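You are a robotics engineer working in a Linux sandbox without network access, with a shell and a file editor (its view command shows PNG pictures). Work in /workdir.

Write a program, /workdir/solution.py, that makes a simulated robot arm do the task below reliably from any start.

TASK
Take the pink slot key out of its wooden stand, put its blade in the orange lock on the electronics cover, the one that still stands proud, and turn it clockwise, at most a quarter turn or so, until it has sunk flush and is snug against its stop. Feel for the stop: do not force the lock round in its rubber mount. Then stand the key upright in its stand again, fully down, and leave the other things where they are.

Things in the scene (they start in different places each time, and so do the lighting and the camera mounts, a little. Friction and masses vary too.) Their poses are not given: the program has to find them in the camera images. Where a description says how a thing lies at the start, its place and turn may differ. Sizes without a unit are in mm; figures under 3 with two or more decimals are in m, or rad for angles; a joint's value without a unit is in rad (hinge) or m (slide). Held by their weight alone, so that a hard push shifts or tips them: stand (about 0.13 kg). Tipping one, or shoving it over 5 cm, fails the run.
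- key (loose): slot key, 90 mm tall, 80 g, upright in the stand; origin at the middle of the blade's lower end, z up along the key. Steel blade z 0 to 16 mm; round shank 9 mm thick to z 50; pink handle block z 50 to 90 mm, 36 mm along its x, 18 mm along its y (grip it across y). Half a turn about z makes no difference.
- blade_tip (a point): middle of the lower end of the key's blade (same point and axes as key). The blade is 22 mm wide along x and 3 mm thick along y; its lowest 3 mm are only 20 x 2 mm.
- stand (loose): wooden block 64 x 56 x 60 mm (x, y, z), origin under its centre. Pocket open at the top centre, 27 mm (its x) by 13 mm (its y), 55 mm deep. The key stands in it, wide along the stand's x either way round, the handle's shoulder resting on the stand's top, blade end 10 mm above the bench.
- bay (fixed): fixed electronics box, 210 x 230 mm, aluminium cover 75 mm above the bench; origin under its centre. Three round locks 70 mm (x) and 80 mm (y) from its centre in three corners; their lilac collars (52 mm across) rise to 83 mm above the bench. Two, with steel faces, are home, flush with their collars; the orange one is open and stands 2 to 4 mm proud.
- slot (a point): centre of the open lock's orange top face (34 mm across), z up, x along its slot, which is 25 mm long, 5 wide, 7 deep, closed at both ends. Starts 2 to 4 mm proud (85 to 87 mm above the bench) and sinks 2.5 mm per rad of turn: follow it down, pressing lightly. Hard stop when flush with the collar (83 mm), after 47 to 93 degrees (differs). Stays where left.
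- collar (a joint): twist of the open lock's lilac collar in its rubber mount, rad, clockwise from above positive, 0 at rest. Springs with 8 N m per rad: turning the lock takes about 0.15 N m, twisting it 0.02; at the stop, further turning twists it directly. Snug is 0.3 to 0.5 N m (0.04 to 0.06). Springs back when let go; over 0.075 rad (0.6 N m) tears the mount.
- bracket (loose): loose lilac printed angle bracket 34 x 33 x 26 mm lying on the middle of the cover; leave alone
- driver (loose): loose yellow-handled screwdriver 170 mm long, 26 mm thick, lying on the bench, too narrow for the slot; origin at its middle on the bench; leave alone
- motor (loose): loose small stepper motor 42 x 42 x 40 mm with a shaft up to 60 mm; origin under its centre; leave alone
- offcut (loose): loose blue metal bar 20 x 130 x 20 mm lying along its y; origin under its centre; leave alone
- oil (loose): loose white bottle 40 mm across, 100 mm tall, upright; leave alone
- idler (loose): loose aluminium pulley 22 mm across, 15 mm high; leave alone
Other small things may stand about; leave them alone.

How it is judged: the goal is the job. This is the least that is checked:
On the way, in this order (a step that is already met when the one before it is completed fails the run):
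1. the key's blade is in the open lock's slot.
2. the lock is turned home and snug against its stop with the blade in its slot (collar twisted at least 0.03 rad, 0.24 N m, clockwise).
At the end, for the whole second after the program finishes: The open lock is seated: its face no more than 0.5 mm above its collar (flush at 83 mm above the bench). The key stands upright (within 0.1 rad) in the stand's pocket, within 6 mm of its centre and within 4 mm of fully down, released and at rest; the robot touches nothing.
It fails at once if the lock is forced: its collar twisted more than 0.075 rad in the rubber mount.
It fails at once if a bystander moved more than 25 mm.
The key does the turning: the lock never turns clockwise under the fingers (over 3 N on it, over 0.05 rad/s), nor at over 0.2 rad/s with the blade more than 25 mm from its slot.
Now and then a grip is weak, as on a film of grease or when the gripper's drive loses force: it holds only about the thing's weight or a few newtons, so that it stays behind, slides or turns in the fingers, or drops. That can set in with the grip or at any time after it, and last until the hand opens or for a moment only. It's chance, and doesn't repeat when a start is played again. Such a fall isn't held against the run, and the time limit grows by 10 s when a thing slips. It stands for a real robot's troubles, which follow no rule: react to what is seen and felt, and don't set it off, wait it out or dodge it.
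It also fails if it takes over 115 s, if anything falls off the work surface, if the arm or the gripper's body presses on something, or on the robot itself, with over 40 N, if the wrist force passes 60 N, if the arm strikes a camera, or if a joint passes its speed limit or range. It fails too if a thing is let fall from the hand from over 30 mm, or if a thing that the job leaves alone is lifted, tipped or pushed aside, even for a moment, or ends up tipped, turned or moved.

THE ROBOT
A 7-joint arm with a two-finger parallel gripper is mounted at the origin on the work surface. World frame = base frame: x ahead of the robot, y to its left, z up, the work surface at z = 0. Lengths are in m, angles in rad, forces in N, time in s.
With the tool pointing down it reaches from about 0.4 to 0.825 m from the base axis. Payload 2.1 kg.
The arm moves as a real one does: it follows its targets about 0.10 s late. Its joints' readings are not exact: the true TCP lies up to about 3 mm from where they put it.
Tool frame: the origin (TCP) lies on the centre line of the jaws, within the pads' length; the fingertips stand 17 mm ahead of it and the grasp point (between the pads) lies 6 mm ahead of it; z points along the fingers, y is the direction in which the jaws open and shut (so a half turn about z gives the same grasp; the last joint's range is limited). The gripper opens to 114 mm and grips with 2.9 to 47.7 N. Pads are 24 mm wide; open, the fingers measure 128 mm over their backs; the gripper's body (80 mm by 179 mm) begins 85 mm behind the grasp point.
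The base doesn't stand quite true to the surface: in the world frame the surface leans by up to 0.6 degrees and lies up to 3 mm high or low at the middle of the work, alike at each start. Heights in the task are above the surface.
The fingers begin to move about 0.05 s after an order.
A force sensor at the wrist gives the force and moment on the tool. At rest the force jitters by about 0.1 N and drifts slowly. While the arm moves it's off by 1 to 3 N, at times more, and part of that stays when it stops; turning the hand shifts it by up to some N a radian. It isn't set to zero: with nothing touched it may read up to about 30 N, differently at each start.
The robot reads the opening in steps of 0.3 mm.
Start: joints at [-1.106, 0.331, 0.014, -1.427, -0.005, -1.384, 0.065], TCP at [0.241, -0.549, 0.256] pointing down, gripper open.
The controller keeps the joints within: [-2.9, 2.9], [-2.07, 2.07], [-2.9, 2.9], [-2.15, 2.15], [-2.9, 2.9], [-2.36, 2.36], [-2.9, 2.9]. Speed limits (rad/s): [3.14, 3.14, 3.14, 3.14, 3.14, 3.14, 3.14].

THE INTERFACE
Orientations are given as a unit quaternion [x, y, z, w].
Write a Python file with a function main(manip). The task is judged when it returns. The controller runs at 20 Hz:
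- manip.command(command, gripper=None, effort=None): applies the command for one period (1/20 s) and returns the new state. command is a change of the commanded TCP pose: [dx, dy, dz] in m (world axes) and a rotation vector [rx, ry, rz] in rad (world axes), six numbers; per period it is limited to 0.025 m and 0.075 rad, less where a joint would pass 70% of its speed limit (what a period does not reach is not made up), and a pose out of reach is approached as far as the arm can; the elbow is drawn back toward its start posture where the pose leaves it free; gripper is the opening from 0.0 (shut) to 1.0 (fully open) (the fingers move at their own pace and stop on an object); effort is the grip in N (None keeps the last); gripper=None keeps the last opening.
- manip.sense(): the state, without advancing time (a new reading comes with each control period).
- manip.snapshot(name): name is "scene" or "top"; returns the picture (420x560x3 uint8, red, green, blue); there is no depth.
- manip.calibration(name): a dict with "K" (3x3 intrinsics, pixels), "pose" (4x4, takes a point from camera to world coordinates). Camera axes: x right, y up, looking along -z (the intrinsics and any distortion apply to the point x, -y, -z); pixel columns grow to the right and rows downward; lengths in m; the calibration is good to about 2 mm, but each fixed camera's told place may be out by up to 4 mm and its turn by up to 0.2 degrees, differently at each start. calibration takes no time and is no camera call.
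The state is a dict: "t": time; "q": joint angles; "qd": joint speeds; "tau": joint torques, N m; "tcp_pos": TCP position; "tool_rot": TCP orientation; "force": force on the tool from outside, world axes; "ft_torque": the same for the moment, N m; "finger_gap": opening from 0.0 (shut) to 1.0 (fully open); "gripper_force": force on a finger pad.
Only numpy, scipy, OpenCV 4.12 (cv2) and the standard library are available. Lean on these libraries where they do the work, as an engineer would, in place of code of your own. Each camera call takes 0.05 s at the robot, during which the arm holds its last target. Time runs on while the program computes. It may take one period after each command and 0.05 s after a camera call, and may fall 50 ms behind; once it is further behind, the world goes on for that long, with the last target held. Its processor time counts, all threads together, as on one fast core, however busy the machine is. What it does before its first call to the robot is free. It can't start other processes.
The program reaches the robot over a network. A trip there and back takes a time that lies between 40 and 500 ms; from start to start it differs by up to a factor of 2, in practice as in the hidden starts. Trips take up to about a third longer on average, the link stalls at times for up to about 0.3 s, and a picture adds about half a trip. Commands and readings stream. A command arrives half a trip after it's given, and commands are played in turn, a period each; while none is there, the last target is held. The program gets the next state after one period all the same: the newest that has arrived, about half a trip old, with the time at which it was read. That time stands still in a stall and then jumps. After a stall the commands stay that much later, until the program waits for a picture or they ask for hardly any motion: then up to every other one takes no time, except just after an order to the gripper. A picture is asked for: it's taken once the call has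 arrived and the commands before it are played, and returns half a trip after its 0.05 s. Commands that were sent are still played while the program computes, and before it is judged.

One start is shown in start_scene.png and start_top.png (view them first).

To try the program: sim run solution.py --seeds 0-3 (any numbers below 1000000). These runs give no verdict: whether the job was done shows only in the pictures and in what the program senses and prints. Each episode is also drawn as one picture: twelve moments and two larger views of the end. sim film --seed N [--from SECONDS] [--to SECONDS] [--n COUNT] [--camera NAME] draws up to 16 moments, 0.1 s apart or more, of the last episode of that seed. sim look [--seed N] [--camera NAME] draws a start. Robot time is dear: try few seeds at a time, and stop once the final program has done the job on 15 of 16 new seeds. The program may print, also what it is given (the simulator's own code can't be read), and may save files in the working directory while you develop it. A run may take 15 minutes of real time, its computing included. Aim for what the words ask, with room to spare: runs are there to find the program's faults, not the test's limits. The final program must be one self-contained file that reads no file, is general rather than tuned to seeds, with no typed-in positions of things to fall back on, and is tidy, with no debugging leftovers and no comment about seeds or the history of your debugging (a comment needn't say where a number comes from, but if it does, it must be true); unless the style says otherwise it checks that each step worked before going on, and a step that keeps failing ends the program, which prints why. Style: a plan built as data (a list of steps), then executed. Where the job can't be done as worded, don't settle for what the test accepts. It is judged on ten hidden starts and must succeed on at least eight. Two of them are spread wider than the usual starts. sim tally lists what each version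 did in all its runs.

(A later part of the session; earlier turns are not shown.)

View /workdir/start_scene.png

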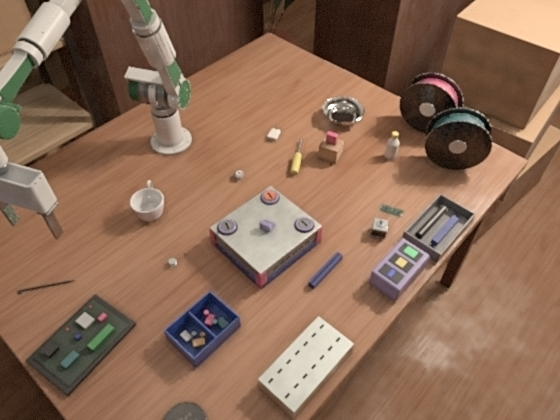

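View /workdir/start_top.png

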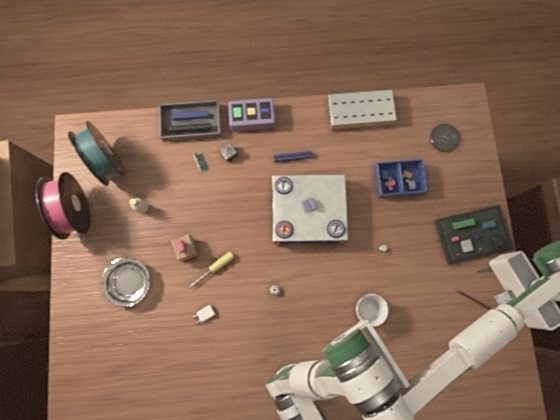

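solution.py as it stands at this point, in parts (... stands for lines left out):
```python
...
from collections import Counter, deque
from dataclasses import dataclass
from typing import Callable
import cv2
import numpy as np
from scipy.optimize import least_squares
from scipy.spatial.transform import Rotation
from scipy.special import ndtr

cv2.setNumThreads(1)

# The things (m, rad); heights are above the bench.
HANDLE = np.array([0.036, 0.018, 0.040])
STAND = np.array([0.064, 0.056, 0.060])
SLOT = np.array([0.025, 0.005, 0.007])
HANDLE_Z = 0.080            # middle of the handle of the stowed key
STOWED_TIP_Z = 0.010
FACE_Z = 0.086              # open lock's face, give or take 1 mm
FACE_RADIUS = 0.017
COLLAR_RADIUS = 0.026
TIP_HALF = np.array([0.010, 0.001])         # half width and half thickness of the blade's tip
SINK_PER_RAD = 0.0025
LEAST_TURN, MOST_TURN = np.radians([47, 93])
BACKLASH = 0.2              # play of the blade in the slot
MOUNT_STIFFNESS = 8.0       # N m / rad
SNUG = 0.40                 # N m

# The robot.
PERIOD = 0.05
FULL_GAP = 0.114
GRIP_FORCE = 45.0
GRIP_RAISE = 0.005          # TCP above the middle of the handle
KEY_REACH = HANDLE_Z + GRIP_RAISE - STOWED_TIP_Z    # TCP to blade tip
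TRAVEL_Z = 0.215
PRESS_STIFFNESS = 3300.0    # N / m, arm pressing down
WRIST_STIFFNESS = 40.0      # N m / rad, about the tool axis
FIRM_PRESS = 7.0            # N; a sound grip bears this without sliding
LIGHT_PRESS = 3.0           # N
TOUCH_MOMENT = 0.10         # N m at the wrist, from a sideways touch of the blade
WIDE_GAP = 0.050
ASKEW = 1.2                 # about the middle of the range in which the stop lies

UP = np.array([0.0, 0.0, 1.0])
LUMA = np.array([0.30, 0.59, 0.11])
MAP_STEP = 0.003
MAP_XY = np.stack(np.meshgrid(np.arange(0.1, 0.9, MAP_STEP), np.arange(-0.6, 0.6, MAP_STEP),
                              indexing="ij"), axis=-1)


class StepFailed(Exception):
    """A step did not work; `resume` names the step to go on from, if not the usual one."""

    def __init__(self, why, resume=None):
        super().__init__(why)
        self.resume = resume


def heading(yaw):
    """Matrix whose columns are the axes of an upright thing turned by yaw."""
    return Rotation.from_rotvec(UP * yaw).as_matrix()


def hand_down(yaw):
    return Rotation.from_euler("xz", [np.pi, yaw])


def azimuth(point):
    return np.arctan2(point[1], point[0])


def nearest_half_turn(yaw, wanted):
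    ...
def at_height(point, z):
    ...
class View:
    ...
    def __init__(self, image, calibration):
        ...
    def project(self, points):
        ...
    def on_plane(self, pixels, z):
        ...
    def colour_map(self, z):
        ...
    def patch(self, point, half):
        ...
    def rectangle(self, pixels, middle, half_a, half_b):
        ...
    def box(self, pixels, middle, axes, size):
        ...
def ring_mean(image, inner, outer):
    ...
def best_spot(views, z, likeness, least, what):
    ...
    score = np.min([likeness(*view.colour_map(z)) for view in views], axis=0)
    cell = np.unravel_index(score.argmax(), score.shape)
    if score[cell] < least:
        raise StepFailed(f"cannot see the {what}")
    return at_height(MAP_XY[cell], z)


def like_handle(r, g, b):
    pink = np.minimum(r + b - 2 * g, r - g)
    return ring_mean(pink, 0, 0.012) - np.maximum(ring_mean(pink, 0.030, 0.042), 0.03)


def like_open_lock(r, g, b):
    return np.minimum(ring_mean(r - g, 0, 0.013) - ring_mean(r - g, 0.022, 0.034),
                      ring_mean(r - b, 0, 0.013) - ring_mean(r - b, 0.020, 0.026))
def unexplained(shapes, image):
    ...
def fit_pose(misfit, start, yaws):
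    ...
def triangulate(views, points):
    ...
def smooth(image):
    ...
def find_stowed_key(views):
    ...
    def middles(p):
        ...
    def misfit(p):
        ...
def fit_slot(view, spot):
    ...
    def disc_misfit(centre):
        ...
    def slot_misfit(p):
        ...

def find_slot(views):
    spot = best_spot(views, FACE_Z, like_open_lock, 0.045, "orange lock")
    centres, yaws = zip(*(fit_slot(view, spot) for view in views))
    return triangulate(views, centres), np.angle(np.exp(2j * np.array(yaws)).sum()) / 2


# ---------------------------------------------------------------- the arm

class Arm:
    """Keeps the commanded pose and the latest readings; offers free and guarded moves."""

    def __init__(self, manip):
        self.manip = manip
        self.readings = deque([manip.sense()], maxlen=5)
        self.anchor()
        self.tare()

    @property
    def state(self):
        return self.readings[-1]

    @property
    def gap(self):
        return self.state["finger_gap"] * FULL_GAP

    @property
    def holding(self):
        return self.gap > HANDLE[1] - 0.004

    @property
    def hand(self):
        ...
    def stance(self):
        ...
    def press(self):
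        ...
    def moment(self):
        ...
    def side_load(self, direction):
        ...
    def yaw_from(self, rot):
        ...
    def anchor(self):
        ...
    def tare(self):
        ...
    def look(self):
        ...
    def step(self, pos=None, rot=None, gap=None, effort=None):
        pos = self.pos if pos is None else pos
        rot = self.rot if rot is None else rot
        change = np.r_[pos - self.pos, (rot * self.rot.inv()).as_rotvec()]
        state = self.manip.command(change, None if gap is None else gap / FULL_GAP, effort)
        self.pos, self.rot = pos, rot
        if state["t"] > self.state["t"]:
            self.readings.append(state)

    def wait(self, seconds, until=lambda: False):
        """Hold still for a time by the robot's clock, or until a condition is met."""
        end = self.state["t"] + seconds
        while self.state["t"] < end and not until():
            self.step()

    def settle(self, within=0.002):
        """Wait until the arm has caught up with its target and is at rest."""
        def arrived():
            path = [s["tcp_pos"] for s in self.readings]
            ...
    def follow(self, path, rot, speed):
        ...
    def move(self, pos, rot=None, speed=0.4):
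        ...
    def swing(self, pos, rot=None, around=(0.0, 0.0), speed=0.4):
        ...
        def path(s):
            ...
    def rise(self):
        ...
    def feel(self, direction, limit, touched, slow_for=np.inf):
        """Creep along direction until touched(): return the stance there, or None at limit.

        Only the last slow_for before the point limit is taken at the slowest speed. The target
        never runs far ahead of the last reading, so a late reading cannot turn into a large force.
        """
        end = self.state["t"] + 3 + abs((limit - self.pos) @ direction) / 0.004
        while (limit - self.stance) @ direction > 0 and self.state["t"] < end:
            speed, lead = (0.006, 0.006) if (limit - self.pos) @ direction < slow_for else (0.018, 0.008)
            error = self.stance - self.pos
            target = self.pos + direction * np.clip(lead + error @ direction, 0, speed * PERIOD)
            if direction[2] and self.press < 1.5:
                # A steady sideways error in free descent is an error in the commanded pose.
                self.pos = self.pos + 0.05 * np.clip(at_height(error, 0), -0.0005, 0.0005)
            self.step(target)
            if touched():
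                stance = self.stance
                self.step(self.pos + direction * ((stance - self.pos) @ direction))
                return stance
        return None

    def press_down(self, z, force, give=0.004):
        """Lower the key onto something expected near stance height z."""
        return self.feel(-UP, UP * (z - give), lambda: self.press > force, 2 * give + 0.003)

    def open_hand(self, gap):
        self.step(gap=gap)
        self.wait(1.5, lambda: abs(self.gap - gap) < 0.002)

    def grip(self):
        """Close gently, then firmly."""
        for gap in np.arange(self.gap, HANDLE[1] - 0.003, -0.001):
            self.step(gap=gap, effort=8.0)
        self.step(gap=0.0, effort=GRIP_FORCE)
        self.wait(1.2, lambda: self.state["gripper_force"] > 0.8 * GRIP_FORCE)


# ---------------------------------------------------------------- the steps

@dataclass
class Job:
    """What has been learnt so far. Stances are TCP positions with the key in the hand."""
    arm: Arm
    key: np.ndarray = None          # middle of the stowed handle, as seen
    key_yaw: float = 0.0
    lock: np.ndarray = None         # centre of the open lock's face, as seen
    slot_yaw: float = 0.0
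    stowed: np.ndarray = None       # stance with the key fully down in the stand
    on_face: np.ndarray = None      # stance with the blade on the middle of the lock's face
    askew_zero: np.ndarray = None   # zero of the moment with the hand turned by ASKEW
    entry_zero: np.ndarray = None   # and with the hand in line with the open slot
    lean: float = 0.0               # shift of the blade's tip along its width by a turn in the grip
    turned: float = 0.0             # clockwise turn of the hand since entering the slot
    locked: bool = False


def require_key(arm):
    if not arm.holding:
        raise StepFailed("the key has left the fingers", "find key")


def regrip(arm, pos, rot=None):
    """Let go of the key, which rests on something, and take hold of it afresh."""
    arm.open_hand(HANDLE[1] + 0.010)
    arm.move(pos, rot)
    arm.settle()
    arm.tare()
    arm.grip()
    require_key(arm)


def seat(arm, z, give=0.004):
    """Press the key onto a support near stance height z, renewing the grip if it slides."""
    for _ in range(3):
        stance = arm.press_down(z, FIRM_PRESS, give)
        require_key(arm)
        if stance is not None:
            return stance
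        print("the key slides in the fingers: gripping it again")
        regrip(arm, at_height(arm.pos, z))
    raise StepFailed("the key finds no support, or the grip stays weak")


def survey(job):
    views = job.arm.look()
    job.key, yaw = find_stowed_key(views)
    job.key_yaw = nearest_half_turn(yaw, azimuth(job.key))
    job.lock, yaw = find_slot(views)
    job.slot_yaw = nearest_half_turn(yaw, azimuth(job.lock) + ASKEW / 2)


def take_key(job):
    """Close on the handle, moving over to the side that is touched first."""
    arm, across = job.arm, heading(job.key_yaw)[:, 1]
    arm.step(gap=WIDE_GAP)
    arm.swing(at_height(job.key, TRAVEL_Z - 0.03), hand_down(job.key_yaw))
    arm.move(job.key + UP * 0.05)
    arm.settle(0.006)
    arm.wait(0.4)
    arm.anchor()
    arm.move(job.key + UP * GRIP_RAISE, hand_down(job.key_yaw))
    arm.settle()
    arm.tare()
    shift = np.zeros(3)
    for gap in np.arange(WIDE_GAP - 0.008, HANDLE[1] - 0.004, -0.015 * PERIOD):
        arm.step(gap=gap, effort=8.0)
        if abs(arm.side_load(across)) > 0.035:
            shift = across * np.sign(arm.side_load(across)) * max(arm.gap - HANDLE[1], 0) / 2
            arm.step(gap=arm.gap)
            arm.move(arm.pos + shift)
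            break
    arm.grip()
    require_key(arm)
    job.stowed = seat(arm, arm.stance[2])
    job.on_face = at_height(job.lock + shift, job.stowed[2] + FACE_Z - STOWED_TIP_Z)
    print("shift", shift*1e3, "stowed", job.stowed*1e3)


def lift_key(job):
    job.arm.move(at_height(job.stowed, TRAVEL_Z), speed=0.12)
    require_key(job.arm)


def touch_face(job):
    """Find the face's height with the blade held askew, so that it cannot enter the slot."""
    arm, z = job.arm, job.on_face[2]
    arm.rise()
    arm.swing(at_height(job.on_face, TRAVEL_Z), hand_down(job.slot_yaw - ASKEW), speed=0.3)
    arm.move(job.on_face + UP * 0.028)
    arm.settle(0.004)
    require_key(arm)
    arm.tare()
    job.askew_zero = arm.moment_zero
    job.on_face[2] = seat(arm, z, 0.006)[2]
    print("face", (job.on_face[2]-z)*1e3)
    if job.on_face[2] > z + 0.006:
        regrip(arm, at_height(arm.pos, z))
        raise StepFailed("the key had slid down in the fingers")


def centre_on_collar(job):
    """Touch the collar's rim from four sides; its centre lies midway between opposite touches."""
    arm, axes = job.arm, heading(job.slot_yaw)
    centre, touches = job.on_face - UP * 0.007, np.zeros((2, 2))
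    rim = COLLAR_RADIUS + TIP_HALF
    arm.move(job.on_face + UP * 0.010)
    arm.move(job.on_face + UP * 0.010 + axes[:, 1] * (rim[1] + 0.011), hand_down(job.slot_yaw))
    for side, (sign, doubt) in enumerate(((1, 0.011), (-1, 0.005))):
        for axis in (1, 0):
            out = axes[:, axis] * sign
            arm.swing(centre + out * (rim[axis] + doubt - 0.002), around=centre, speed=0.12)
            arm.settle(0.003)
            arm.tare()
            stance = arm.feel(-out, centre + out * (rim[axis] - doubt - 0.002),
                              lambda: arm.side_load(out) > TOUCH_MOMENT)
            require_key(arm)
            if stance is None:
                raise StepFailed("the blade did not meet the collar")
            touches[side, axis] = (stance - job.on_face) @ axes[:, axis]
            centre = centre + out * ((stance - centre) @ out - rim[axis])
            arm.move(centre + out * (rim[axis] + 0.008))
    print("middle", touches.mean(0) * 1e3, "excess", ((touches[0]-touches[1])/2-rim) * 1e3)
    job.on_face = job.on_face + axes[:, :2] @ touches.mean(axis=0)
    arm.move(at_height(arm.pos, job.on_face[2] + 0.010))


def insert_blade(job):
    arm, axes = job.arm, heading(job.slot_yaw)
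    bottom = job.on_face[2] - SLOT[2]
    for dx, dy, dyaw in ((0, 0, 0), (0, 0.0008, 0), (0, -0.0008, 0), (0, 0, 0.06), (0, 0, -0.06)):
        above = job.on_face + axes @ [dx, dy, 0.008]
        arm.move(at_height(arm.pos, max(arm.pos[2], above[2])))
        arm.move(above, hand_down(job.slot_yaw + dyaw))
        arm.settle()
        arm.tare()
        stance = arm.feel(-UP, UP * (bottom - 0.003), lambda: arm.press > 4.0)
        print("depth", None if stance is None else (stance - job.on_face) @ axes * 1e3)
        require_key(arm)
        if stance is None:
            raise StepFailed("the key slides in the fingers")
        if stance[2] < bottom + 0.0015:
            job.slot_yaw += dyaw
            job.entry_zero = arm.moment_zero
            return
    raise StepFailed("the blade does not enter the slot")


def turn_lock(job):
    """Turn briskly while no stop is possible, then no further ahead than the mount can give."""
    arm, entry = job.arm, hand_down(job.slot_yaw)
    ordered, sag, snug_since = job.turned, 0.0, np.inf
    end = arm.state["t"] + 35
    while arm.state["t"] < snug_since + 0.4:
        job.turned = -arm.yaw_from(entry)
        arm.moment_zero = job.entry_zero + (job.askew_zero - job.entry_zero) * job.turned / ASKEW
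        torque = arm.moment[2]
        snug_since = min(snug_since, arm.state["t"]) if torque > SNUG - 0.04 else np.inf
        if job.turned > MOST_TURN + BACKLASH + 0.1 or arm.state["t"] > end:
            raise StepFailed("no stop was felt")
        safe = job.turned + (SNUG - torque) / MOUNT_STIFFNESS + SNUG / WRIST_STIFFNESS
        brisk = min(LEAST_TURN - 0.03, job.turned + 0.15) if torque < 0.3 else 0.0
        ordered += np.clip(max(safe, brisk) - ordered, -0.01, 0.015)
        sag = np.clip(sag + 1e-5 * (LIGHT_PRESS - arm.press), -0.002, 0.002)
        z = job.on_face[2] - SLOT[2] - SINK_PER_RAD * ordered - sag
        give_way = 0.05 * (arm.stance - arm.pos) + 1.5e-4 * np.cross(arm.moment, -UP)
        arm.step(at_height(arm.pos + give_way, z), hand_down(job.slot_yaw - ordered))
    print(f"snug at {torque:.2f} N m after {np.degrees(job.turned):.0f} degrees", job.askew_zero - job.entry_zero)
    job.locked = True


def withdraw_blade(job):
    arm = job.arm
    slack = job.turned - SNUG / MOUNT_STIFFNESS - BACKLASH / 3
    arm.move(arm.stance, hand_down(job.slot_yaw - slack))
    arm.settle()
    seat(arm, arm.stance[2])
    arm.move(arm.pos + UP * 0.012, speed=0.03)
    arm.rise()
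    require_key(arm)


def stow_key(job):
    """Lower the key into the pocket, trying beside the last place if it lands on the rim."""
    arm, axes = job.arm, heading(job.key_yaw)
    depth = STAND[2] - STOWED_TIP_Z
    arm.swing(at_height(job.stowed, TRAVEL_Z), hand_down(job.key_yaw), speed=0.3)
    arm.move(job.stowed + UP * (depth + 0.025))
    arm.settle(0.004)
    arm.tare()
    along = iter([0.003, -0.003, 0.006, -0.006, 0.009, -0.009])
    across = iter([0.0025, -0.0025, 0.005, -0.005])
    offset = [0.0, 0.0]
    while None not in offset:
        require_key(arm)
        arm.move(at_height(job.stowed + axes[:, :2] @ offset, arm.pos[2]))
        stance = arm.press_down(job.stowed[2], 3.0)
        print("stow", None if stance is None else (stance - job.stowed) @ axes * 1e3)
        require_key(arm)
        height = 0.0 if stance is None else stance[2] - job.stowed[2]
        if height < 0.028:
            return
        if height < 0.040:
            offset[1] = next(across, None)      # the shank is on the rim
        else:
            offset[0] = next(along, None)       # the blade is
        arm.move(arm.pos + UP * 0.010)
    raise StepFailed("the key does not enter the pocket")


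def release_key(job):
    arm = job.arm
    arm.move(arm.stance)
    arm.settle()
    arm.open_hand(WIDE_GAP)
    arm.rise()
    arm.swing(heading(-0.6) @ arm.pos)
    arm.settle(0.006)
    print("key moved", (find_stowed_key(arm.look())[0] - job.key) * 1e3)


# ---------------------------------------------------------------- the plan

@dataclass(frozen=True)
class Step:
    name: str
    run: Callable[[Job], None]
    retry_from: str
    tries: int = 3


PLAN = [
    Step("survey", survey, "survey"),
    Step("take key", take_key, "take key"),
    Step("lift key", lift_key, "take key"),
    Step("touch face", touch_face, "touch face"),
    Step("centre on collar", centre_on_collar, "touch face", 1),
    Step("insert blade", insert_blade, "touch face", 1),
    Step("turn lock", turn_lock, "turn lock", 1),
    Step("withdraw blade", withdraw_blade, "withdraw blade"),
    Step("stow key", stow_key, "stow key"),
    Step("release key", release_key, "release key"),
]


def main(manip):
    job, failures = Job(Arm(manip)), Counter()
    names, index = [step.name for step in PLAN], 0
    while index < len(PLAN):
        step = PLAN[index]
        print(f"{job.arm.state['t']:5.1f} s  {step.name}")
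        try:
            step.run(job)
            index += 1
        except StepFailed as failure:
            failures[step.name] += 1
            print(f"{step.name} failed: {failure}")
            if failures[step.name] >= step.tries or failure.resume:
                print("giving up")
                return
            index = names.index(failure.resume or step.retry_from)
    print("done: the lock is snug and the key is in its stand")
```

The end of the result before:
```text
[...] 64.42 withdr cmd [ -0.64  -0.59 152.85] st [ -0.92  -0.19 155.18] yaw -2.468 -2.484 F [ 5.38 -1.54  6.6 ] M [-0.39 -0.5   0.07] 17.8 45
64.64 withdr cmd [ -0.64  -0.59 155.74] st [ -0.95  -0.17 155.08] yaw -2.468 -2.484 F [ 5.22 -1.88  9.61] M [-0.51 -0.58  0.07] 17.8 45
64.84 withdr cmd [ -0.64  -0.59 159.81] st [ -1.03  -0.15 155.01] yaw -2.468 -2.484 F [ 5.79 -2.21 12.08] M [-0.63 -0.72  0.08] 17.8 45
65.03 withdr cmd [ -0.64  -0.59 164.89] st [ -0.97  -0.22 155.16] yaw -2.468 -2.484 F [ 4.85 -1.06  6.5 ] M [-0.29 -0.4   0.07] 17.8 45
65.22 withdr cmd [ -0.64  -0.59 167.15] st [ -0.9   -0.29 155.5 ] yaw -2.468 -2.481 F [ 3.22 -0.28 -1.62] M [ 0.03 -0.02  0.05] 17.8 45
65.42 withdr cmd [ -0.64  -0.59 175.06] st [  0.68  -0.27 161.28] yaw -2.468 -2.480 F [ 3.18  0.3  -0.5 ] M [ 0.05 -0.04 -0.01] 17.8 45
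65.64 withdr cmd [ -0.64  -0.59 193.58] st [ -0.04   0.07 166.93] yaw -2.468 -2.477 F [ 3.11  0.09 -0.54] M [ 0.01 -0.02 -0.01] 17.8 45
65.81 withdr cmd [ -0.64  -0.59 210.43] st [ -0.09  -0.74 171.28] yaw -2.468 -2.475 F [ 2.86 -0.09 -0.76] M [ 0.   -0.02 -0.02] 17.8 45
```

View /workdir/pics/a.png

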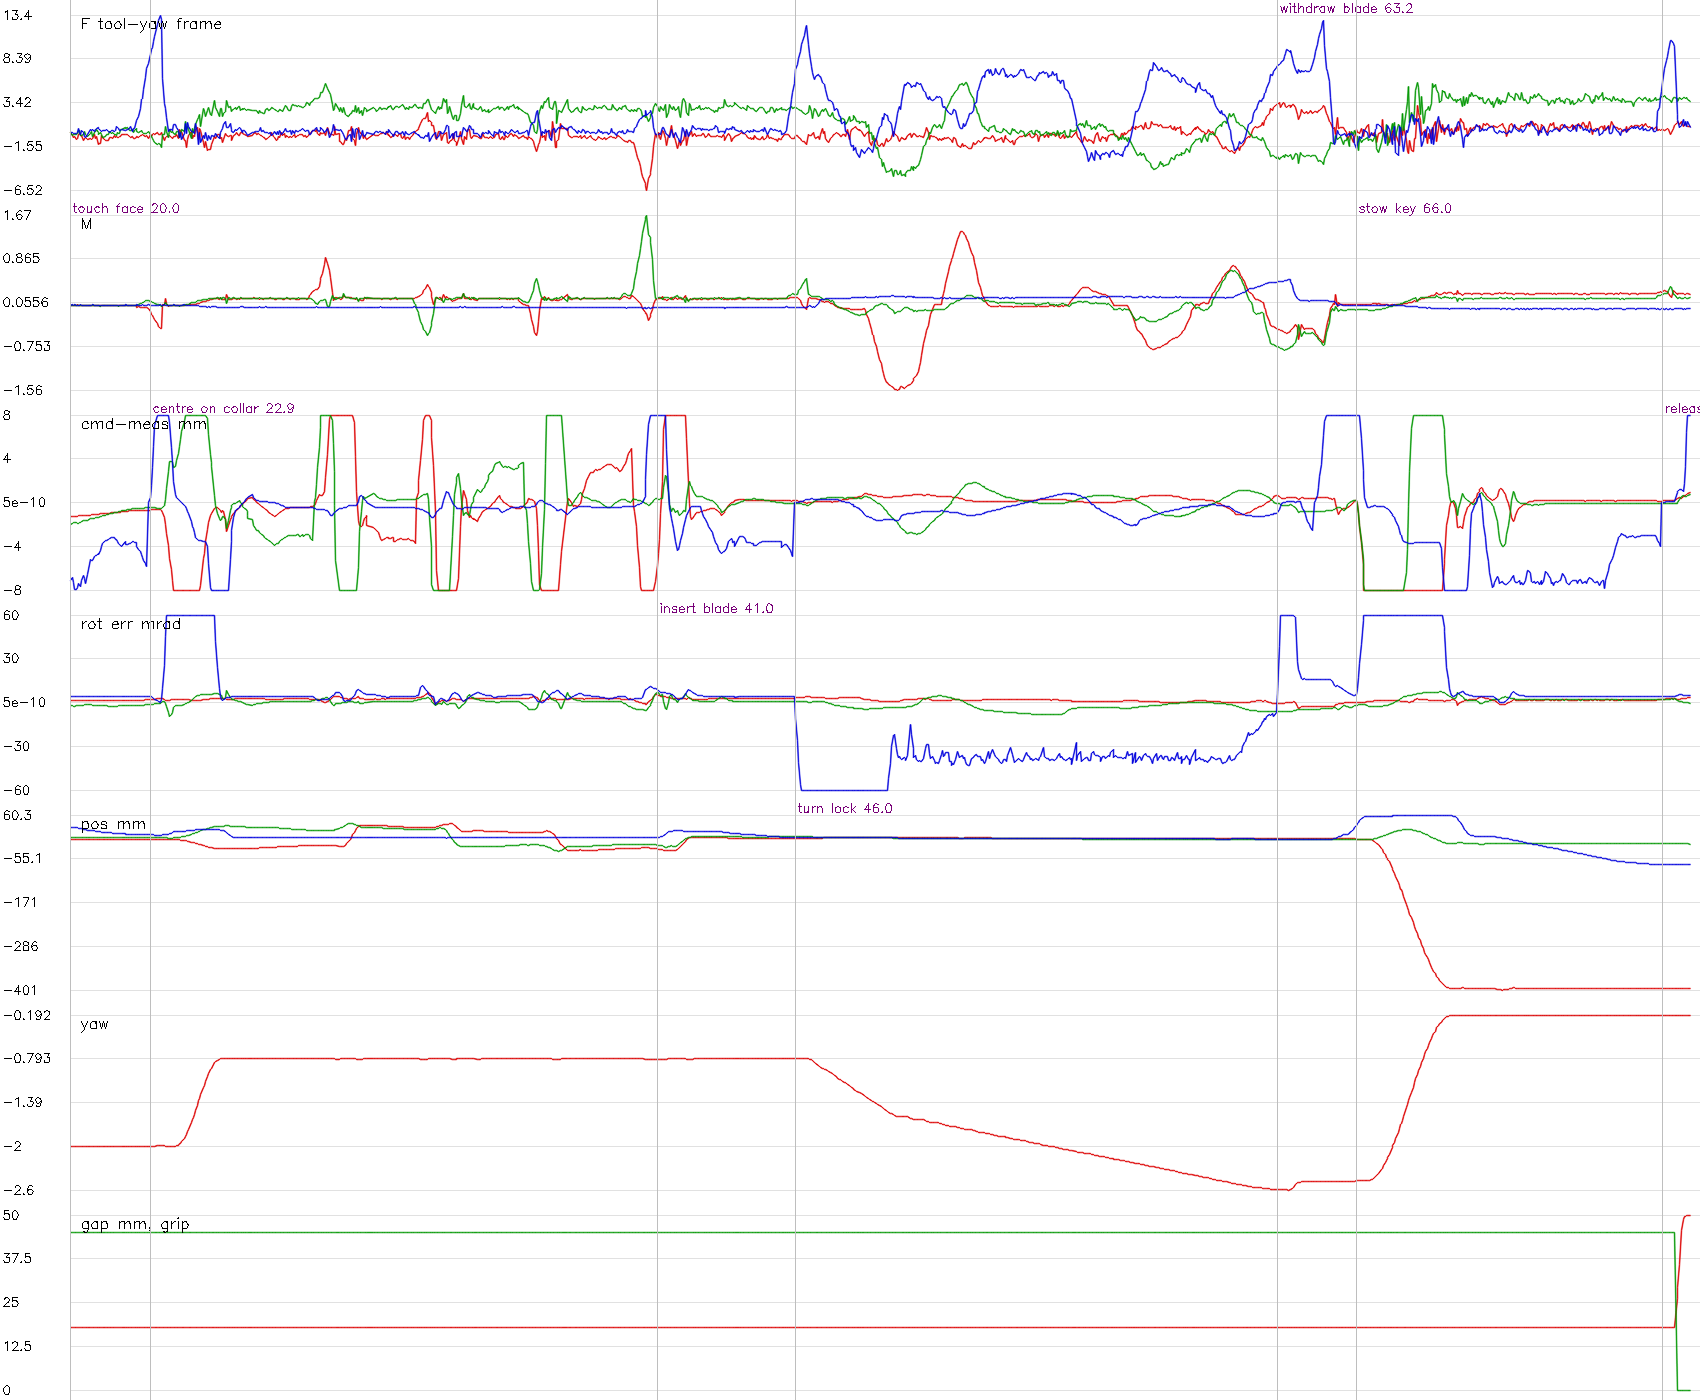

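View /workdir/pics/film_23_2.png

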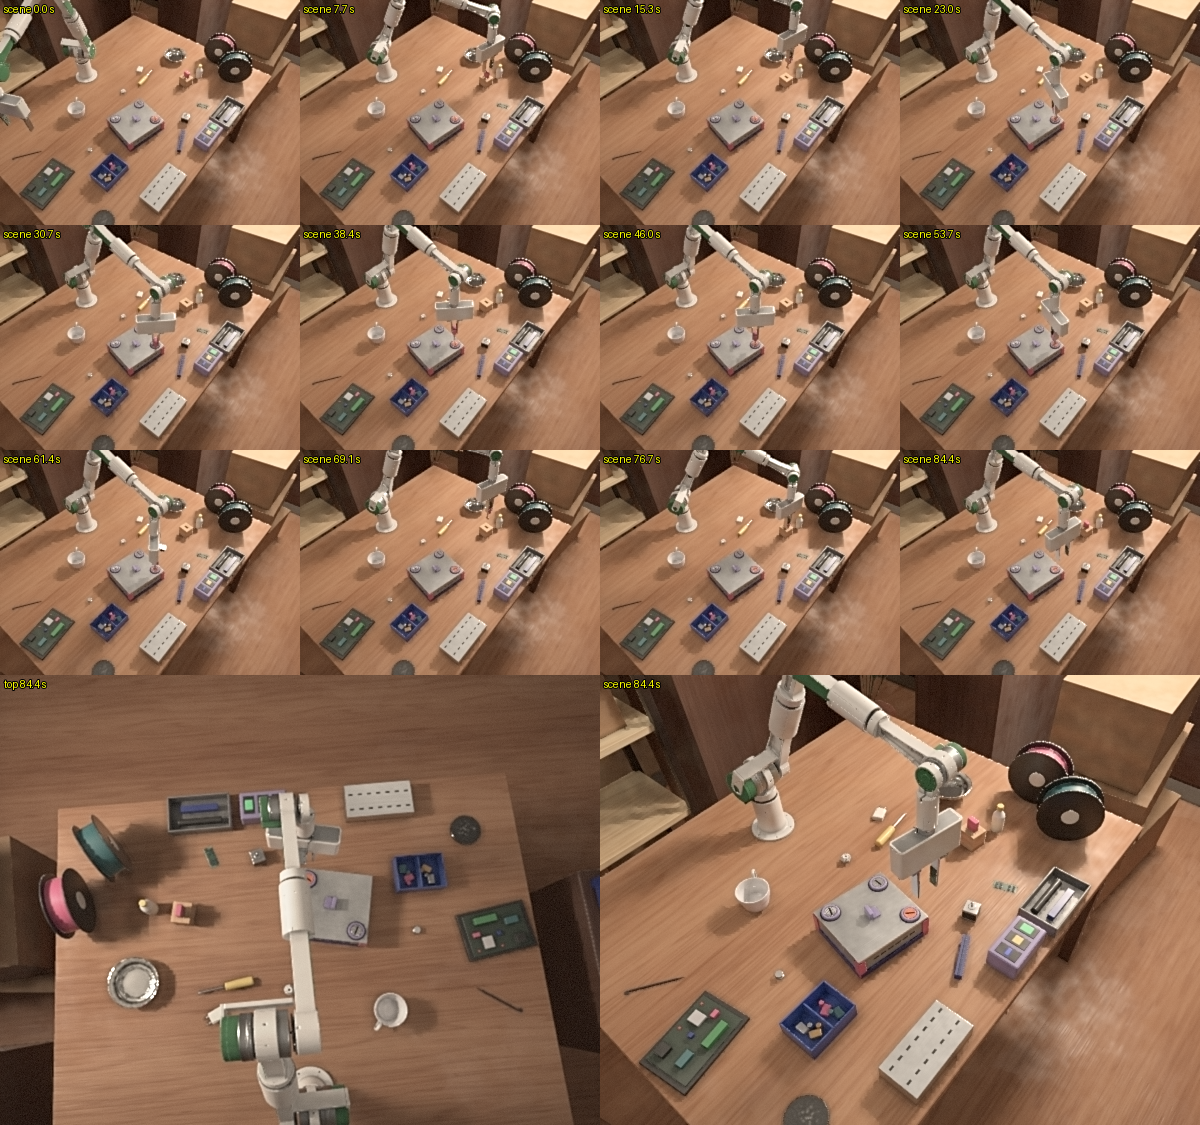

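```bash
cd /workdir; cp solution.py v2.py; python3 - <<'E'
s=open('solution.py').read()
def rep(a,b,n=1):
    global s
    assert a in s,a
    s=s.replace(a,b,n)
rep("""STOWED_TIP_Z = 0.010
""","""STOWED_TIP_Z = 0.010
COVER_Z = 0.075
""")
rep("""STAND = np""","""SHANK = np.array([0.009, 0.009, 0.034])
BLADE = np.array([0.022, 0.003, 0.016])
KEY_PARTS = ((HANDLE, 0.0), (SHANK, -0.037), (BLADE, -0.062))   # size, z from the handle's middle
STAND = np""")
rep("SNUG = 0.40 ","SNUG = 0.39 ")
rep("GRIP_RAISE = 0.005 ","GRIP_RAISE = 0.007 ")
rep("""PRESS_STIFFNESS = 3300.0    # N / m, arm pressing down
WRIST_STIFFNESS = 40.0      # N m / rad, about the tool axis
""","""WRIST_GIVE = 0.006          # twist of the wrist under the snug torque
""")
rep("""WIDE_GAP = 0.050
""","""WIDE_GAP = 0.050
PICK_TILT = 0.7             # lean of the hand when it picks up a fallen key
""")
rep("PERIOD = 0.05\n","PERIOD = 0.05\nTIME_LIMIT = 115.0\n")
rep('''    """A step did not work; `resume` names the step to go on from, if not the usual one."""

    def __init__(self, why, resume=None):
        super().__init__(why)
        self.resume = resume
''','''    """A step did not work."""


class KeyLost(StepFailed):
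    """The fingers have closed on nothing."""
''')
rep('''def hand_down(yaw):
    return Rotation.from_euler("xz", [np.pi, yaw])
''','''def hand_down(yaw, tilt=0.0):
    """Hand pointing down, its jaws across the heading, its fingers tilted toward the heading."""
    return Rotation.from_euler("xyz", [np.pi, -tilt, yaw])
''')
rep('''def like_handle(r, g, b):
    pink = np.minimum(r + b - 2 * g, r - g)
''','''def pinkness(r, g, b):
    return np.minimum(r + b - 2 * g, r - g)


def like_handle(r, g, b):
    pink = pinkness(r, g, b)
''')
rep('''# ---------------------------------------------------------------- the arm
''','''def on_cover(top, point):
    """Whether the top view shows the grey cover or a lock, not the brown bench, under a point."""
    r, g, b = top.patch(at_height(point, COVER_Z), 1)[1].mean(axis=(0, 1))
    return r - b < 0.15 * (r + g + b)


def find_strayed_handle(top, before, z):
    """The place at height z that has turned pink since an earlier top view."""
    gain = ring_mean(pinkness(*top.colour_map(z)) - pinkness(*before.colour_map(z)), 0, 0.015)
    cell = np.unravel_index(gain.argmax(), gain.shape)
    print("gain", gain[cell])
    if gain[cell] < 0.05:
        raise StepFailed("cannot see the key")
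    return at_height(MAP_XY[cell], z)


def fit_lying_key(top, before, spot):
    """Middle of the handle of a key lying flat near spot, and the heading of its blade."""
    pixels, rgb = top.patch(spot, 30)
    earlier = before.patch(spot, 30)[1]
    change = 150 * np.log((rgb @ LUMA + 10) / (earlier @ LUMA + 10))

    def misfit(p):
        along, across, _ = heading(p[0]).T
        axes = np.column_stack([across, UP, -along])
        handle, shank, blade = (top.box(pixels, at_height(p[1:], spot[2]) - z * along, axes, size)
                                for size, z in KEY_PARTS)
        covers = [handle.sum(axis=0), shank.sum(axis=0) + blade.sum(axis=0)]
        faces = [*handle, shank.sum(axis=0), blade.sum(axis=0)]
        return np.concatenate(
            [unexplained(map(smooth, covers), (rgb - earlier) @ tint) for tint in ([1, -2, 1], [1, 0, -1])]
            + [unexplained([face - smooth(face) for face in faces], change - smooth(change))])

    best = fit_pose(misfit, spot[:2], np.arange(0, 2 * np.pi, 0.12))
    return at_height(best[1:], spot[2]), best[0]


# ---------------------------------------------------------------- the arm
''')
rep('''        self.readings = deque([manip.sense()], maxlen=5)
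''','''        self.readings = deque([manip.sense()], maxlen=5)
        self.gripping = False
        self.needs_firm_grip = False
''')
rep('''    @property
    def holding(self):
        return self.gap > HANDLE[1] - 0.004

''','')
rep('''            self.readings.append(state)
''','''            self.readings.append(state)
        if self.gripping:
            self.check_grip()

    def check_grip(self):
        if self.gap < HANDLE[1] - 0.004:
            self.gripping = False
            raise KeyLost("the key is not between the fingers")
        if self.needs_firm_grip and (self.state["gripper_force"] < GRIP_FORCE / 2
                                     or self.gap > HANDLE[1] + 0.0015):
            raise StepFailed("the grip has gone weak")
''')
rep("(0.018, 0.008)","(0.022, 0.009)")
rep('''        while (limit - self.stance) @ direction > 0 and self.state["t"] < end:
            speed, lead = (0.006, 0.006) if (limit - self.pos) @ direction < slow_for else (0.022, 0.009)
''','''        while not touched() and (limit - self.stance) @ direction > 0 and self.state["t"] < end:
            slow = (limit - self.pos) @ direction < slow_for
            speed, lead = (0.006, 0.006) if slow else (0.022, 0.009)
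''')
rep('''            if touched():
                stance = self.stance
                self.step(self.pos + direction * ((stance - self.pos) @ direction))
                return stance
        return None
''','''        stance, found = self.stance, touched()
        self.step(self.pos + direction * ((stance - self.pos) @ direction))
        return stance if found else None
''')
rep('''        self.step(gap=gap)
        self.wait(1.5''','''        self.gripping = False
        self.step(gap=gap)
        self.wait(1.5''')
rep('''    def grip(self):
        """Close gently, then firmly."""
        for gap in np.arange(self.gap, HANDLE[1] - 0.003, -0.001):
            self.step(gap=gap, effort=8.0)
''','''    def grip(self, width=HANDLE[1]):
        """Close gently, then firmly."""
        for gap in np.arange(self.gap, width - 0.003, -0.001):
            self.step(gap=gap, effort=8.0)
        self.gripping = True
''')
a=s.index("# ---------------------------------------------------------------- the steps")
s=s[:a]+'''# ---------------------------------------------------------------- the steps

@dataclass
class Job:
    """What has been learnt so far. Stances are TCP positions with the key in the hand."""
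    arm: Arm
    parked: tuple = None            # pose of the hand that leaves both cameras a clear view
    first_top: View = None
    key: np.ndarray = None          # middle of the stowed handle, as seen
    key_yaw: float = 0.0
    lock: np.ndarray = None         # centre of the open lock's face, as seen
    slot_yaw: float = 0.0
    felt_shift: np.ndarray = None   # from where the stowed key was seen to where it was felt
    stowed: np.ndarray = None       # stance with the key fully down in the stand
    stowed_hand: Rotation = None
    on_face: np.ndarray = None      # stance with the blade on the middle of the open lock's face
    askew_zero: np.ndarray = None   # zero of the moment with the hand turned by ASKEW
    entry_zero: np.ndarray = None   # and with the hand in line with the open slot
    turned: float = 0.0             # clockwise turn of the hand since entering the slot
    locked: bool = False
    fallen: tuple = None            # middle of a fallen key's handle, and heading of its blade

    def slot_floor(self, turned):
        """Stance height with the blade at the bottom of the slot."""
        return self.on_face[2] - SLOT[2] - SINK_PER_RAD * turned

    def slack_hand(self):
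        """Hand turned back just enough for the blade to stand loose in the slot."""
        return hand_down(self.slot_yaw - self.turned + SNUG / MOUNT_STIFFNESS + BACKLASH / 3)


def regrip(arm, z):
    """Let go of the key, which rests on something, and take hold afresh at stance height z."""
    arm.move(at_height(arm.pos, max(z, arm.pos[2])))
    arm.open_hand(HANDLE[1] + 0.010)
    arm.move(at_height(arm.pos, z))
    arm.settle()
    arm.tare()
    arm.grip()


def seat(arm, z, give=0.004):
    """Press the key onto a support near stance height z; regrip if it slides or has slid."""
    for _ in range(3):
        stance = arm.press_down(z, FIRM_PRESS, give)
        if stance is not None and stance[2] < z + give:
            return stance
        print("the key has slid in the fingers: gripping it again")
        regrip(arm, z)
    raise StepFailed("the key finds no support, or the grip stays weak")


def survey(job):
    views = job.arm.look()
    job.parked, job.first_top = (job.arm.pos, job.arm.rot), views[0]
    job.key, yaw = find_stowed_key(views)
    job.key_yaw = nearest_half_turn(yaw, azimuth(job.key))
    job.lock, yaw = find_slot(views)
    job.slot_yaw = nearest_half_turn(yaw, azimuth(job.lock) + ASKEW / 2)


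def take_key(job):
    """Close on the handle, moving over to the side that is touched first."""
    arm, across = job.arm, heading(job.key_yaw)[:, 1]
    job.stowed_hand, job.felt_shift = hand_down(job.key_yaw), np.zeros(3)
    arm.step(gap=WIDE_GAP)
    arm.swing(at_height(job.key, TRAVEL_Z - 0.03), job.stowed_hand, speed=0.6)
    arm.move(job.key + UP * 0.05)
    arm.settle(0.006)
    arm.wait(0.4)
    arm.anchor()
    arm.move(job.key + UP * GRIP_RAISE, job.stowed_hand)
    arm.settle()
    arm.tare()
    for gap in np.arange(WIDE_GAP - 0.008, HANDLE[1] - 0.004, -0.015 * PERIOD):
        arm.step(gap=gap, effort=8.0)
        push = arm.side_load(across)
        if abs(push) > 0.035:
            job.felt_shift = across * np.sign(push) * max(arm.gap - HANDLE[1], 0) / 2
            arm.step(gap=arm.gap)
            arm.move(arm.pos + job.felt_shift)
            break
    job.stowed = arm.pos
    job.on_face = at_height(job.lock + job.felt_shift, job.stowed[2] + FACE_Z - STOWED_TIP_Z)
    arm.grip()
    job.stowed = seat(arm, arm.stance[2])
    print("shift", job.felt_shift*1e3, "stowed", job.stowed*1e3)


def lift_key(job):
    job.arm.move(at_height(job.stowed, TRAVEL_Z), speed=0.12)
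    return "stow key" if job.locked else None


def touch_face(job):
    """Find the face's height with the blade held askew, so that it cannot enter the slot."""
    arm = job.arm
    arm.rise()
    arm.swing(at_height(job.on_face, TRAVEL_Z), hand_down(job.slot_yaw - ASKEW), speed=0.35)
    arm.move(job.on_face + UP * 0.028)
    arm.settle(0.004)
    arm.tare()
    job.askew_zero = arm.moment_zero
    z = job.on_face[2]
    job.on_face[2] = seat(arm, job.on_face[2], 0.006)[2]
    print("face", (job.on_face[2]-z)*1e3)


def centre_on_collar(job):
    """Touch the collar's rim from four sides; its centre lies midway between opposite touches."""
    arm, axes = job.arm, heading(job.slot_yaw)
    centre, touches = job.on_face - UP * 0.007, np.zeros((2, 2))
    rim = COLLAR_RADIUS + TIP_HALF - TOUCH_GIVE
    arm.move(job.on_face + UP * 0.010)
    arm.move(job.on_face + UP * 0.010 + axes[:, 1] * (rim[1] + 0.012), hand_down(job.slot_yaw))
    for side, (sign, doubt) in enumerate(((1, 0.012), (-1, 0.005))):
        for axis in (1, 0):
            out = axes[:, axis] * sign
            arm.swing(centre + out * (rim[axis] + doubt), around=centre, speed=0.12)
            arm.settle(0.003)
            arm.tare()
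            stance = arm.feel(-out, centre + out * (rim[axis] - doubt),
                              lambda: arm.side_load(out) > TOUCH_MOMENT)
            if stance is None:
                raise StepFailed("the blade did not meet the collar")
            touches[side, axis] = (stance - job.on_face) @ axes[:, axis]
            centre = centre + out * ((stance - centre) @ out - rim[axis])
            arm.move(centre + out * (rim[axis] + 0.009))
    print("middle", touches.mean(0) * 1e3, "excess", ((touches[0]-touches[1])/2-rim) * 1e3)
    if np.abs((touches[0] - touches[1]) / 2 - rim).max() > 0.002:
        raise StepFailed("the touches do not fit the collar's size")
    job.on_face = job.on_face + axes[:, :2] @ touches.mean(axis=0)


def insert_blade(job):
    """Lower the blade to the bottom of the slot, trying a little aside if it is held up."""
    arm, axes, floor = job.arm, heading(job.slot_yaw), job.slot_floor(0.0)
    for dy, dyaw in ((0, 0), (0.0008, 0), (-0.0008, 0), (0, 0.07), (0, -0.07)):
        above = job.on_face + axes @ [0, dy, 0.008]
        arm.move(at_height(arm.pos, above[2] + 0.002))
        arm.move(above, hand_down(job.slot_yaw + dyaw))
        arm.settle()
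        arm.tare()
        stance = arm.feel(-UP, UP * (floor - 0.003), lambda: arm.press > 4.0)
        print("depth", None if stance is None else (stance - job.on_face) @ axes * 1e3)
        if stance is None or stance[2] > job.on_face[2] + 0.002:
            raise StepFailed("the key has slid in the fingers")
        if stance[2] < floor + 0.0015:
            job.slot_yaw += dyaw
            job.entry_zero = arm.moment_zero
            return
    raise StepFailed("the blade does not enter the slot")


def turn_lock(job):
    """Turn briskly while no stop is possible, then no further ahead than the mount can give."""
    arm, entry = job.arm, hand_down(job.slot_yaw)
    ordered, sag, snug_since = -arm.yaw_from(entry), 0.0, np.inf
    end = arm.state["t"] + 35
    while arm.state["t"] < snug_since + 0.3:
        job.turned, job.on_face[:2] = -arm.yaw_from(entry), arm.stance[:2]
        if job.turned > MOST_TURN + BACKLASH + 0.1 or arm.state["t"] > end:
            raise StepFailed("no stop was felt")
        # The sensor's zero drifts in proportion to the hand's turn.
        arm.moment_zero = job.entry_zero + (job.askew_zero - job.entry_zero) * job.turned / ASKEW
        torque = arm.moment[2]
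        snug_since = min(snug_since, arm.state["t"]) if torque > SNUG - 0.04 else np.inf

        safe = job.turned + (SNUG - torque) / MOUNT_STIFFNESS + WRIST_GIVE
        brisk = min(LEAST_TURN - 0.03, job.turned + 0.15) if torque < 0.3 else safe
        ordered += np.clip(max(safe, brisk) - ordered, -0.01, 0.015)
        sag = np.clip(sag + 1e-5 * (LIGHT_PRESS - arm.press), -0.002, 0.002)
        give_way = 0.15 * (arm.stance - arm.pos + 0.001 * np.cross(arm.moment, -UP))
        arm.step(at_height(arm.pos + give_way, job.slot_floor(ordered) - sag),
                 hand_down(job.slot_yaw - ordered))
    if job.turned < LEAST_TURN - 0.1:
        raise StepFailed("the lock sticks short of its stop")
    print(f"snug at {torque:.2f} N m after {np.degrees(job.turned):.0f} degrees", "sank", (job.slot_floor(job.turned)-arm.stance[2])*1e3)
    job.locked = True


def withdraw_blade(job):
    arm = job.arm
    arm.move(arm.stance, job.slack_hand())
    arm.settle()
    if arm.press_down(arm.stance[2], FIRM_PRESS) is None:
        raise StepFailed("the key slides in the fingers")
    arm.move(arm.pos + UP * 0.012, speed=0.03)


def stow_key(job):
    """Lower the key into the pocket, trying beside the last place if it lands on the rim."""
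    arm, axes = job.arm, heading(job.key_yaw)
    arm.rise()
    arm.swing(at_height(job.stowed, TRAVEL_Z), job.stowed_hand, speed=0.35)
    arm.move(job.stowed + UP * (STAND[2] - STOWED_TIP_Z + 0.022))
    arm.settle(0.004)
    arm.tare()
    blade_tries = iter([(0.004, 0), (-0.004, 0), (0.008, 0), (-0.008, 0), (0.012, 0), (-0.012, 0)]
                       + [(dx, dy) for dy in (0.008, -0.008) for dx in (0, 0.004, -0.004)])
    shank_tries = iter([0.003, -0.003, 0.006, -0.006])
    dx = dy = nudge = 0.0
    while dx is not None and nudge is not None:
        arm.move(at_height(job.stowed + axes @ [dx, dy + nudge, 0], arm.pos[2]))
        stance = arm.press_down(job.stowed[2], 3.5)
        print("stow", None if stance is None else (stance - job.stowed) @ axes * 1e3)
        height = 0.0 if stance is None else stance[2] - job.stowed[2]
        if height < 0.026:
            return
        if height < 0.041:
            nudge = next(shank_tries, None)
        else:
            dx, dy = next(blade_tries, (None, None))
        arm.move(arm.pos + UP * 0.007)
    raise StepFailed("the key does not enter the pocket")


def release_key(job):
    arm = job.arm
    arm.move(arm.stance)
    arm.settle()
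    arm.open_hand(arm.gap + 0.025)
    arm.move(arm.pos - 0.04 * arm.rot.apply(UP))
    if job.locked and arm.state["t"] > TIME_LIMIT - 8:
        print("no time left for a last look at the key")
        arm.settle(0.004)
        return DONE


def find_key(job):
    """Clear the view, see where the key is, and choose how to go on."""
    arm = job.arm
    arm.open_hand(WIDE_GAP)
    arm.rise()
    arm.swing(*job.parked, speed=0.6)
    views = arm.look()
    try:
        key, yaw = find_stowed_key(views)
    except StepFailed:
        key = None
    if key is not None and np.linalg.norm(key - job.key) < 0.03:
        print("key moved", (key - job.key) * 1e3)
        if job.locked and abs(key[2] - job.key[2]) < 0.003:
            return DONE
        job.key, job.key_yaw = key, nearest_half_turn(yaw, job.key_yaw)
        return "take key"
    upright = find_strayed_handle(views[0], job.first_top, FACE_Z - SLOT[2] + HANDLE_Z - STOWED_TIP_Z)
    if job.entry_zero is not None and np.linalg.norm((upright - job.lock)[:2]) < 0.035:
        return "regrip in slot"
    spot = find_strayed_handle(views[0], job.first_top, COVER_Z + HANDLE[1] / 2)
    if not on_cover(job.first_top, spot):
        spot = find_strayed_handle(views[0], job.first_top, HANDLE[1] / 2)
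    job.fallen = fit_lying_key(views[0], job.first_top, spot)
    print("fallen", job.fallen)
    return "pick up key"


def renew_grip(job):
    """Stand the key on what is just below it and grip it afresh; over the edge, just go on."""
    arm = job.arm
    arm.move(arm.stance)
    if np.linalg.norm((arm.pos - job.on_face)[:2]) < COLLAR_RADIUS:
        z = job.on_face[2]
    elif on_cover(job.first_top, arm.pos - job.on_face + job.lock):
        z = job.on_face[2] - (FACE_Z - COVER_Z)
    else:
        return
    arm.press_down(z, LIGHT_PRESS, give=0.001)
    regrip(arm, z)


def regrip_in_slot(job):
    arm, hold = job.arm, at_height(job.on_face, job.slot_floor(job.turned))
    if arm.gripping:
        arm.move(arm.stance, job.slack_hand())
        regrip(arm, hold[2])
    else:
        arm.step(gap=0.09)
        arm.swing(at_height(hold, TRAVEL_Z + 0.02), job.slack_hand(), speed=0.6)
        arm.move(hold, speed=0.1)
        arm.settle()
        arm.tare()
        arm.grip()
    seat(arm, hold[2])
    return "withdraw blade" if job.locked else None


def pick_up_key(job):
    """Grip the lying handle by its narrow sides, with the hand tilted toward the blade.

    A quarter turn about the jaws' axis then brings the key upright, to be stowed and taken anew.
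    """
    arm, (handle, blade_yaw) = job.arm, job.fallen
    yaw = nearest_half_turn(blade_yaw, azimuth(handle))
    sense = np.sign(np.cos(yaw - blade_yaw))
    hand = hand_down(yaw, sense * PICK_TILT)
    handle = handle + job.felt_shift + UP * (job.key[2] - HANDLE_Z)
    tcp = handle - 0.012 * hand.apply(UP) + UP * 0.003
    arm.step(gap=HANDLE[0] + 0.024)
    arm.swing(at_height(tcp, TRAVEL_Z), hand, speed=0.6)
    arm.move(tcp + UP * 0.035, speed=0.2)
    arm.settle(0.004)
    arm.tare()
    touch = arm.press_down(tcp[2], LIGHT_PRESS, give=0.006)
    print("pick touch", None if touch is None else (touch - tcp) * 1e3)
    if touch is not None and touch[2] > tcp[2] + 0.008:
        raise StepFailed("something is in the way of the hand")
    arm.move(arm.pos + UP * 0.002)
    arm.settle()
    arm.grip(HANDLE[0])
    if abs(arm.gap - HANDLE[0]) > 0.003:
        raise StepFailed("the fingers are not square on the handle")
    job.stowed_hand = hand_down(job.key_yaw - sense * np.pi / 2, sense * (PICK_TILT - np.pi / 2))
    held = arm.stance - at_height(handle, arm.stance[2] - 0.009)
    job.stowed = job.key + job.felt_shift + (job.stowed_hand * hand.inv()).apply(held)


# ---------------------------------------------------------------- the plan

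@dataclass(frozen=True)
class Step:
    """`run` raises StepFailed if it did not work, and may return a name to use instead of `then`."""
    name: str
    run: Callable[[Job], str | None]
    then: str
    on_failure: str
    needs_firm_grip: bool = False


DONE = "done"
TRIES = 3
PLAN = [
    Step("survey", survey, "take key", "survey"),
    Step("take key", take_key, "lift key", "find key"),
    Step("lift key", lift_key, "touch face", "find key"),
    Step("touch face", touch_face, "centre on collar", "touch face"),
    Step("centre on collar", centre_on_collar, "insert blade", "renew grip", True),
    Step("insert blade", insert_blade, "turn lock", "renew grip", True),
    Step("turn lock", turn_lock, "withdraw blade", "regrip in slot", True),
    Step("withdraw blade", withdraw_blade, "stow key", "regrip in slot", True),
    Step("stow key", stow_key, "release key", "stow key"),
    Step("release key", release_key, "find key", "find key"),
    Step("find key", find_key, DONE, "find key"),
    # Only after a failure. A lost key always leads to "find key".
    Step("renew grip", renew_grip, "touch face", "touch face"),
    Step("regrip in slot", regrip_in_slot, "turn lock", "regrip in slot"),
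    Step("pick up key", pick_up_key, "stow key", "find key"),
]


def main(manip):
    job, steps = Job(Arm(manip)), {step.name: step for step in PLAN}
    name, failures = PLAN[0].name, Counter()
    while name != DONE:
        step = steps[name]
        print(f"{job.arm.state['t']:5.1f} s  {name}")
        job.arm.needs_firm_grip = step.needs_firm_grip
        try:
            name = step.run(job) or step.then
        except StepFailed as failure:
            print(f"{name} failed: {failure}")
            failures[name] += 1
            if failures[name] == TRIES:
                print(f"giving up: {name} has failed {TRIES} times")
                return
            name = "find key" if isinstance(failure, KeyLost) else step.on_failure
    print("done: the lock is snug and the key is in its stand")
'''
rep("WIDE_GAP = 0.050\n","TOUCH_GIVE = 0.0015         # how far the joints read on before such a touch is felt\nWIDE_GAP = 0.050\n")
open('solution.py','w').write(s)
E
cat > inject.py <<'E'

def inject(M):
    tag='%d'%(abs(M.calibration('top')['pose'][0,3])*1e6)
    if tag not in FAULTS: return
    kind,where,delay=FAULTS[tag]; st={'n':0,'on':False,'done':False,'k':0}; raw=M.command
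    def command(c,g=None,e=None):
        if _tag[0]==where and not st['done']:
            st['n']+=1
            if st['n']>=delay*20: st['on']=st['done']=True; _b.print('INJECT',kind,M.sense()['t'])
        if st['on']:
            st['k']+=1
            if kind=='weak':
                if g is not None and g>0.2: st['on']=False
                else: e=2.9
            else:
                g=(0.17 if st['k']<=5 else 0.0); st['on']=st['k']<=5
        return raw(c,g,e)
    M.command=command
E
cat > mk.sh <<'E'
# usage: mk.sh "{seed:(kind,step,delay)}"
(cat solution.py harness.py inject.py; echo "FAULTS={'274709 259553 269212 282467 260176 268515 296560 256942 290543 267594 295115 266513'.split()[k]:v for k,v in $1.items()}") > dev.py
E
sh mk.sh "{5:('drop','touch face',0.9),6:('weak','turn lock',4),7:('drop','stow key',1.3),8:('weak','centre on collar',7)}"; sim run dev.py --seeds 5-8
```

```text
seed 5: ran (89.99 s, 2.54 s of it while the program computed)
  peaks (forces smoothed over 0.04 s; joint_speed as a share of its limit): {'wrist_N': 16.89, 'joint_speed': 0.68}
  printed:
    log 268515
      0.0 s  survey
      0.0 s  take key
    shift [-0.37  2.31  0.  ] stowed [444.27 335.81  87.82]
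     13.1 s  lift key
     14.8 s  touch face
    INJECT drop 15.6833
    touch face failed: the key is not between the fingers
     16.5 s  find key
    gain 0.21433845
    gain 0.20939347
    fallen (array([ 0.11, -0.16,  0.08]), np.float64(2.1195730007721356))
     20.2 s  pick up key
    pick touch None
    pick up key failed: the key is not between the fingers
     33.2 s  find key
    gain 0.21849512
    gain 0.21351452
    fallen (array([ 0.11, -0.14,  0.08]), np.float64(0.40579221830133383))
     37.2 s  pick up key
    pick touch None
    pick up key failed: the key is not between the fingers
     61.0 s  find key
    gain 0.21591303
    gain 0.21302949
    fallen (array([ 0.1 , -0.14,  0.08]), np.float64(5.426294952901169))
     64.7 s  pick up key
    pick touch None
    pick up key failed: the key is not between the fingers
    giving up: pick up key has failed 3 times
seed 6: ran (81.26 s, 0.66 s of it while the program computed)
  peaks (forces smoothed over 0.04 s; joint_speed as a share of its limit): {'wrist_N': 15.94, 'joint_speed': 0.33}
  printed:
    log 296560
      0.0 s  survey
      0.0 s  take key
    shift [-0.32  1.15  0.  ] stowed [431.29 291.71  87.39]
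     10.9 s  lift key
     12.7 s  touch face
    face 1.840999037564156
     20.3 s  centre on collar
    middle [0.69 1.61] excess [ 0.68 -0.04]
     36.8 s  insert blade
    depth [-0.01 -0.06 -6.83]
     41.9 s  turn lock
    INJECT weak 45.825
    turn lock failed: the grip has gone weak
     46.2 s  regrip in slot
     49.2 s  turn lock
    snug at 0.36 N m after 84 degrees sank -0.4646647844000762
     59.9 s  withdraw blade
     61.4 s  stow key
    stow [-0.01 -0.02 -0.06]
     72.7 s  release key
     74.2 s  find key
    key moved [ 0.23 -0.24 -0.02]
    done: the lock is snug and the key is in its stand
seed 7: stopped at 115.01 s: out of time (115.01 s, 1.83 s of it while the program computed)
  peaks (forces smoothed over 0.04 s; joint_speed as a share of its limit): {'wrist_N': 17.39, 'joint_speed': 0.68}
  printed:
    log 256942
      0.0 s  survey
      0.0 s  take key
    shift [0. 0. 0.] stowed [616.56 165.84  88.76]
     11.7 s  lift key
     13.4 s  touch face
    face 0.3579625674429432
     20.5 s  centre on collar
    middle [2.6  0.32] excess [ 0.5  -0.31]
     38.1 s  insert blade
    depth [-0.07  0.02 -6.86]
     43.2 s  turn lock
    snug at 0.36 N m after 88 degrees sank -0.5807452236567812
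     61.1 s  withdraw blade
     62.7 s  stow key
    INJECT drop 63.9333
    stow key failed: the key is not between the fingers
     64.7 s  find key
    gain 0.2146215
    gain 0.21526425
    fallen (array([ 0.11, -0.13,  0.08]), np.float64(0.29673783338117216))
     68.3 s  pick up key
    pick touch None
    pick up key failed: the key is not between the fingers
     92.1 s  find key
    gain 0.21278726
    gain 0.2136434
    fallen (array([ 0.1 , -0.13,  0.08]), np.float64(5.361978855628377))
     95.6 s  pick up key
seed 8: ran (99.97 s, 0.69 s of it while the program computed)
  peaks (forces smoothed over 0.04 s; joint_speed as a share of its limit): {'wrist_N': 19.69, 'joint_speed': 0.36}
  printed:
    log 290543
      0.0 s  survey
      0.0 s  take key
    shift [0. 0. 0.] stowed [399.61 252.9   85.36]
     11.4 s  lift key
     13.1 s  touch face
    face 1.8768839399924964
     19.8 s  centre on collar
    INJECT weak 26.725
    centre on collar failed: the grip has gone weak
     27.2 s  renew grip
     27.4 s  touch face
    face -0.32346297361507403
     34.9 s  centre on collar
    centre on collar failed: the grip has gone weak
     34.9 s  renew grip
     37.2 s  touch face
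    face 0.18929753354202106
     42.6 s  centre on collar
    middle [3.82 1.95] excess [-0.07  0.1 ]
     59.3 s  insert blade
    depth [-0.03 -0.11 -6.9 ]
     64.2 s  turn lock
    snug at 0.38 N m after 93 degrees sank -0.8193413536589367
     79.6 s  withdraw blade
     81.8 s  stow key
    stow [-0.01 -0.06 -0.08]
     91.3 s  release key
     93.0 s  find key
    key moved [-0.83 -0.61  0.22]
    done: the lock is snug and the key is in its stand
seed 5 drawn, picture: /workdir/pics/film_27_5.png
seed 6 drawn, picture: /workdir/pics/film_27_6.png
seed 7 drawn, picture: /workdir/pics/film_27_7.png
seed 8 drawn, picture: /workdir/pics/film_27_8.png
4 run
```

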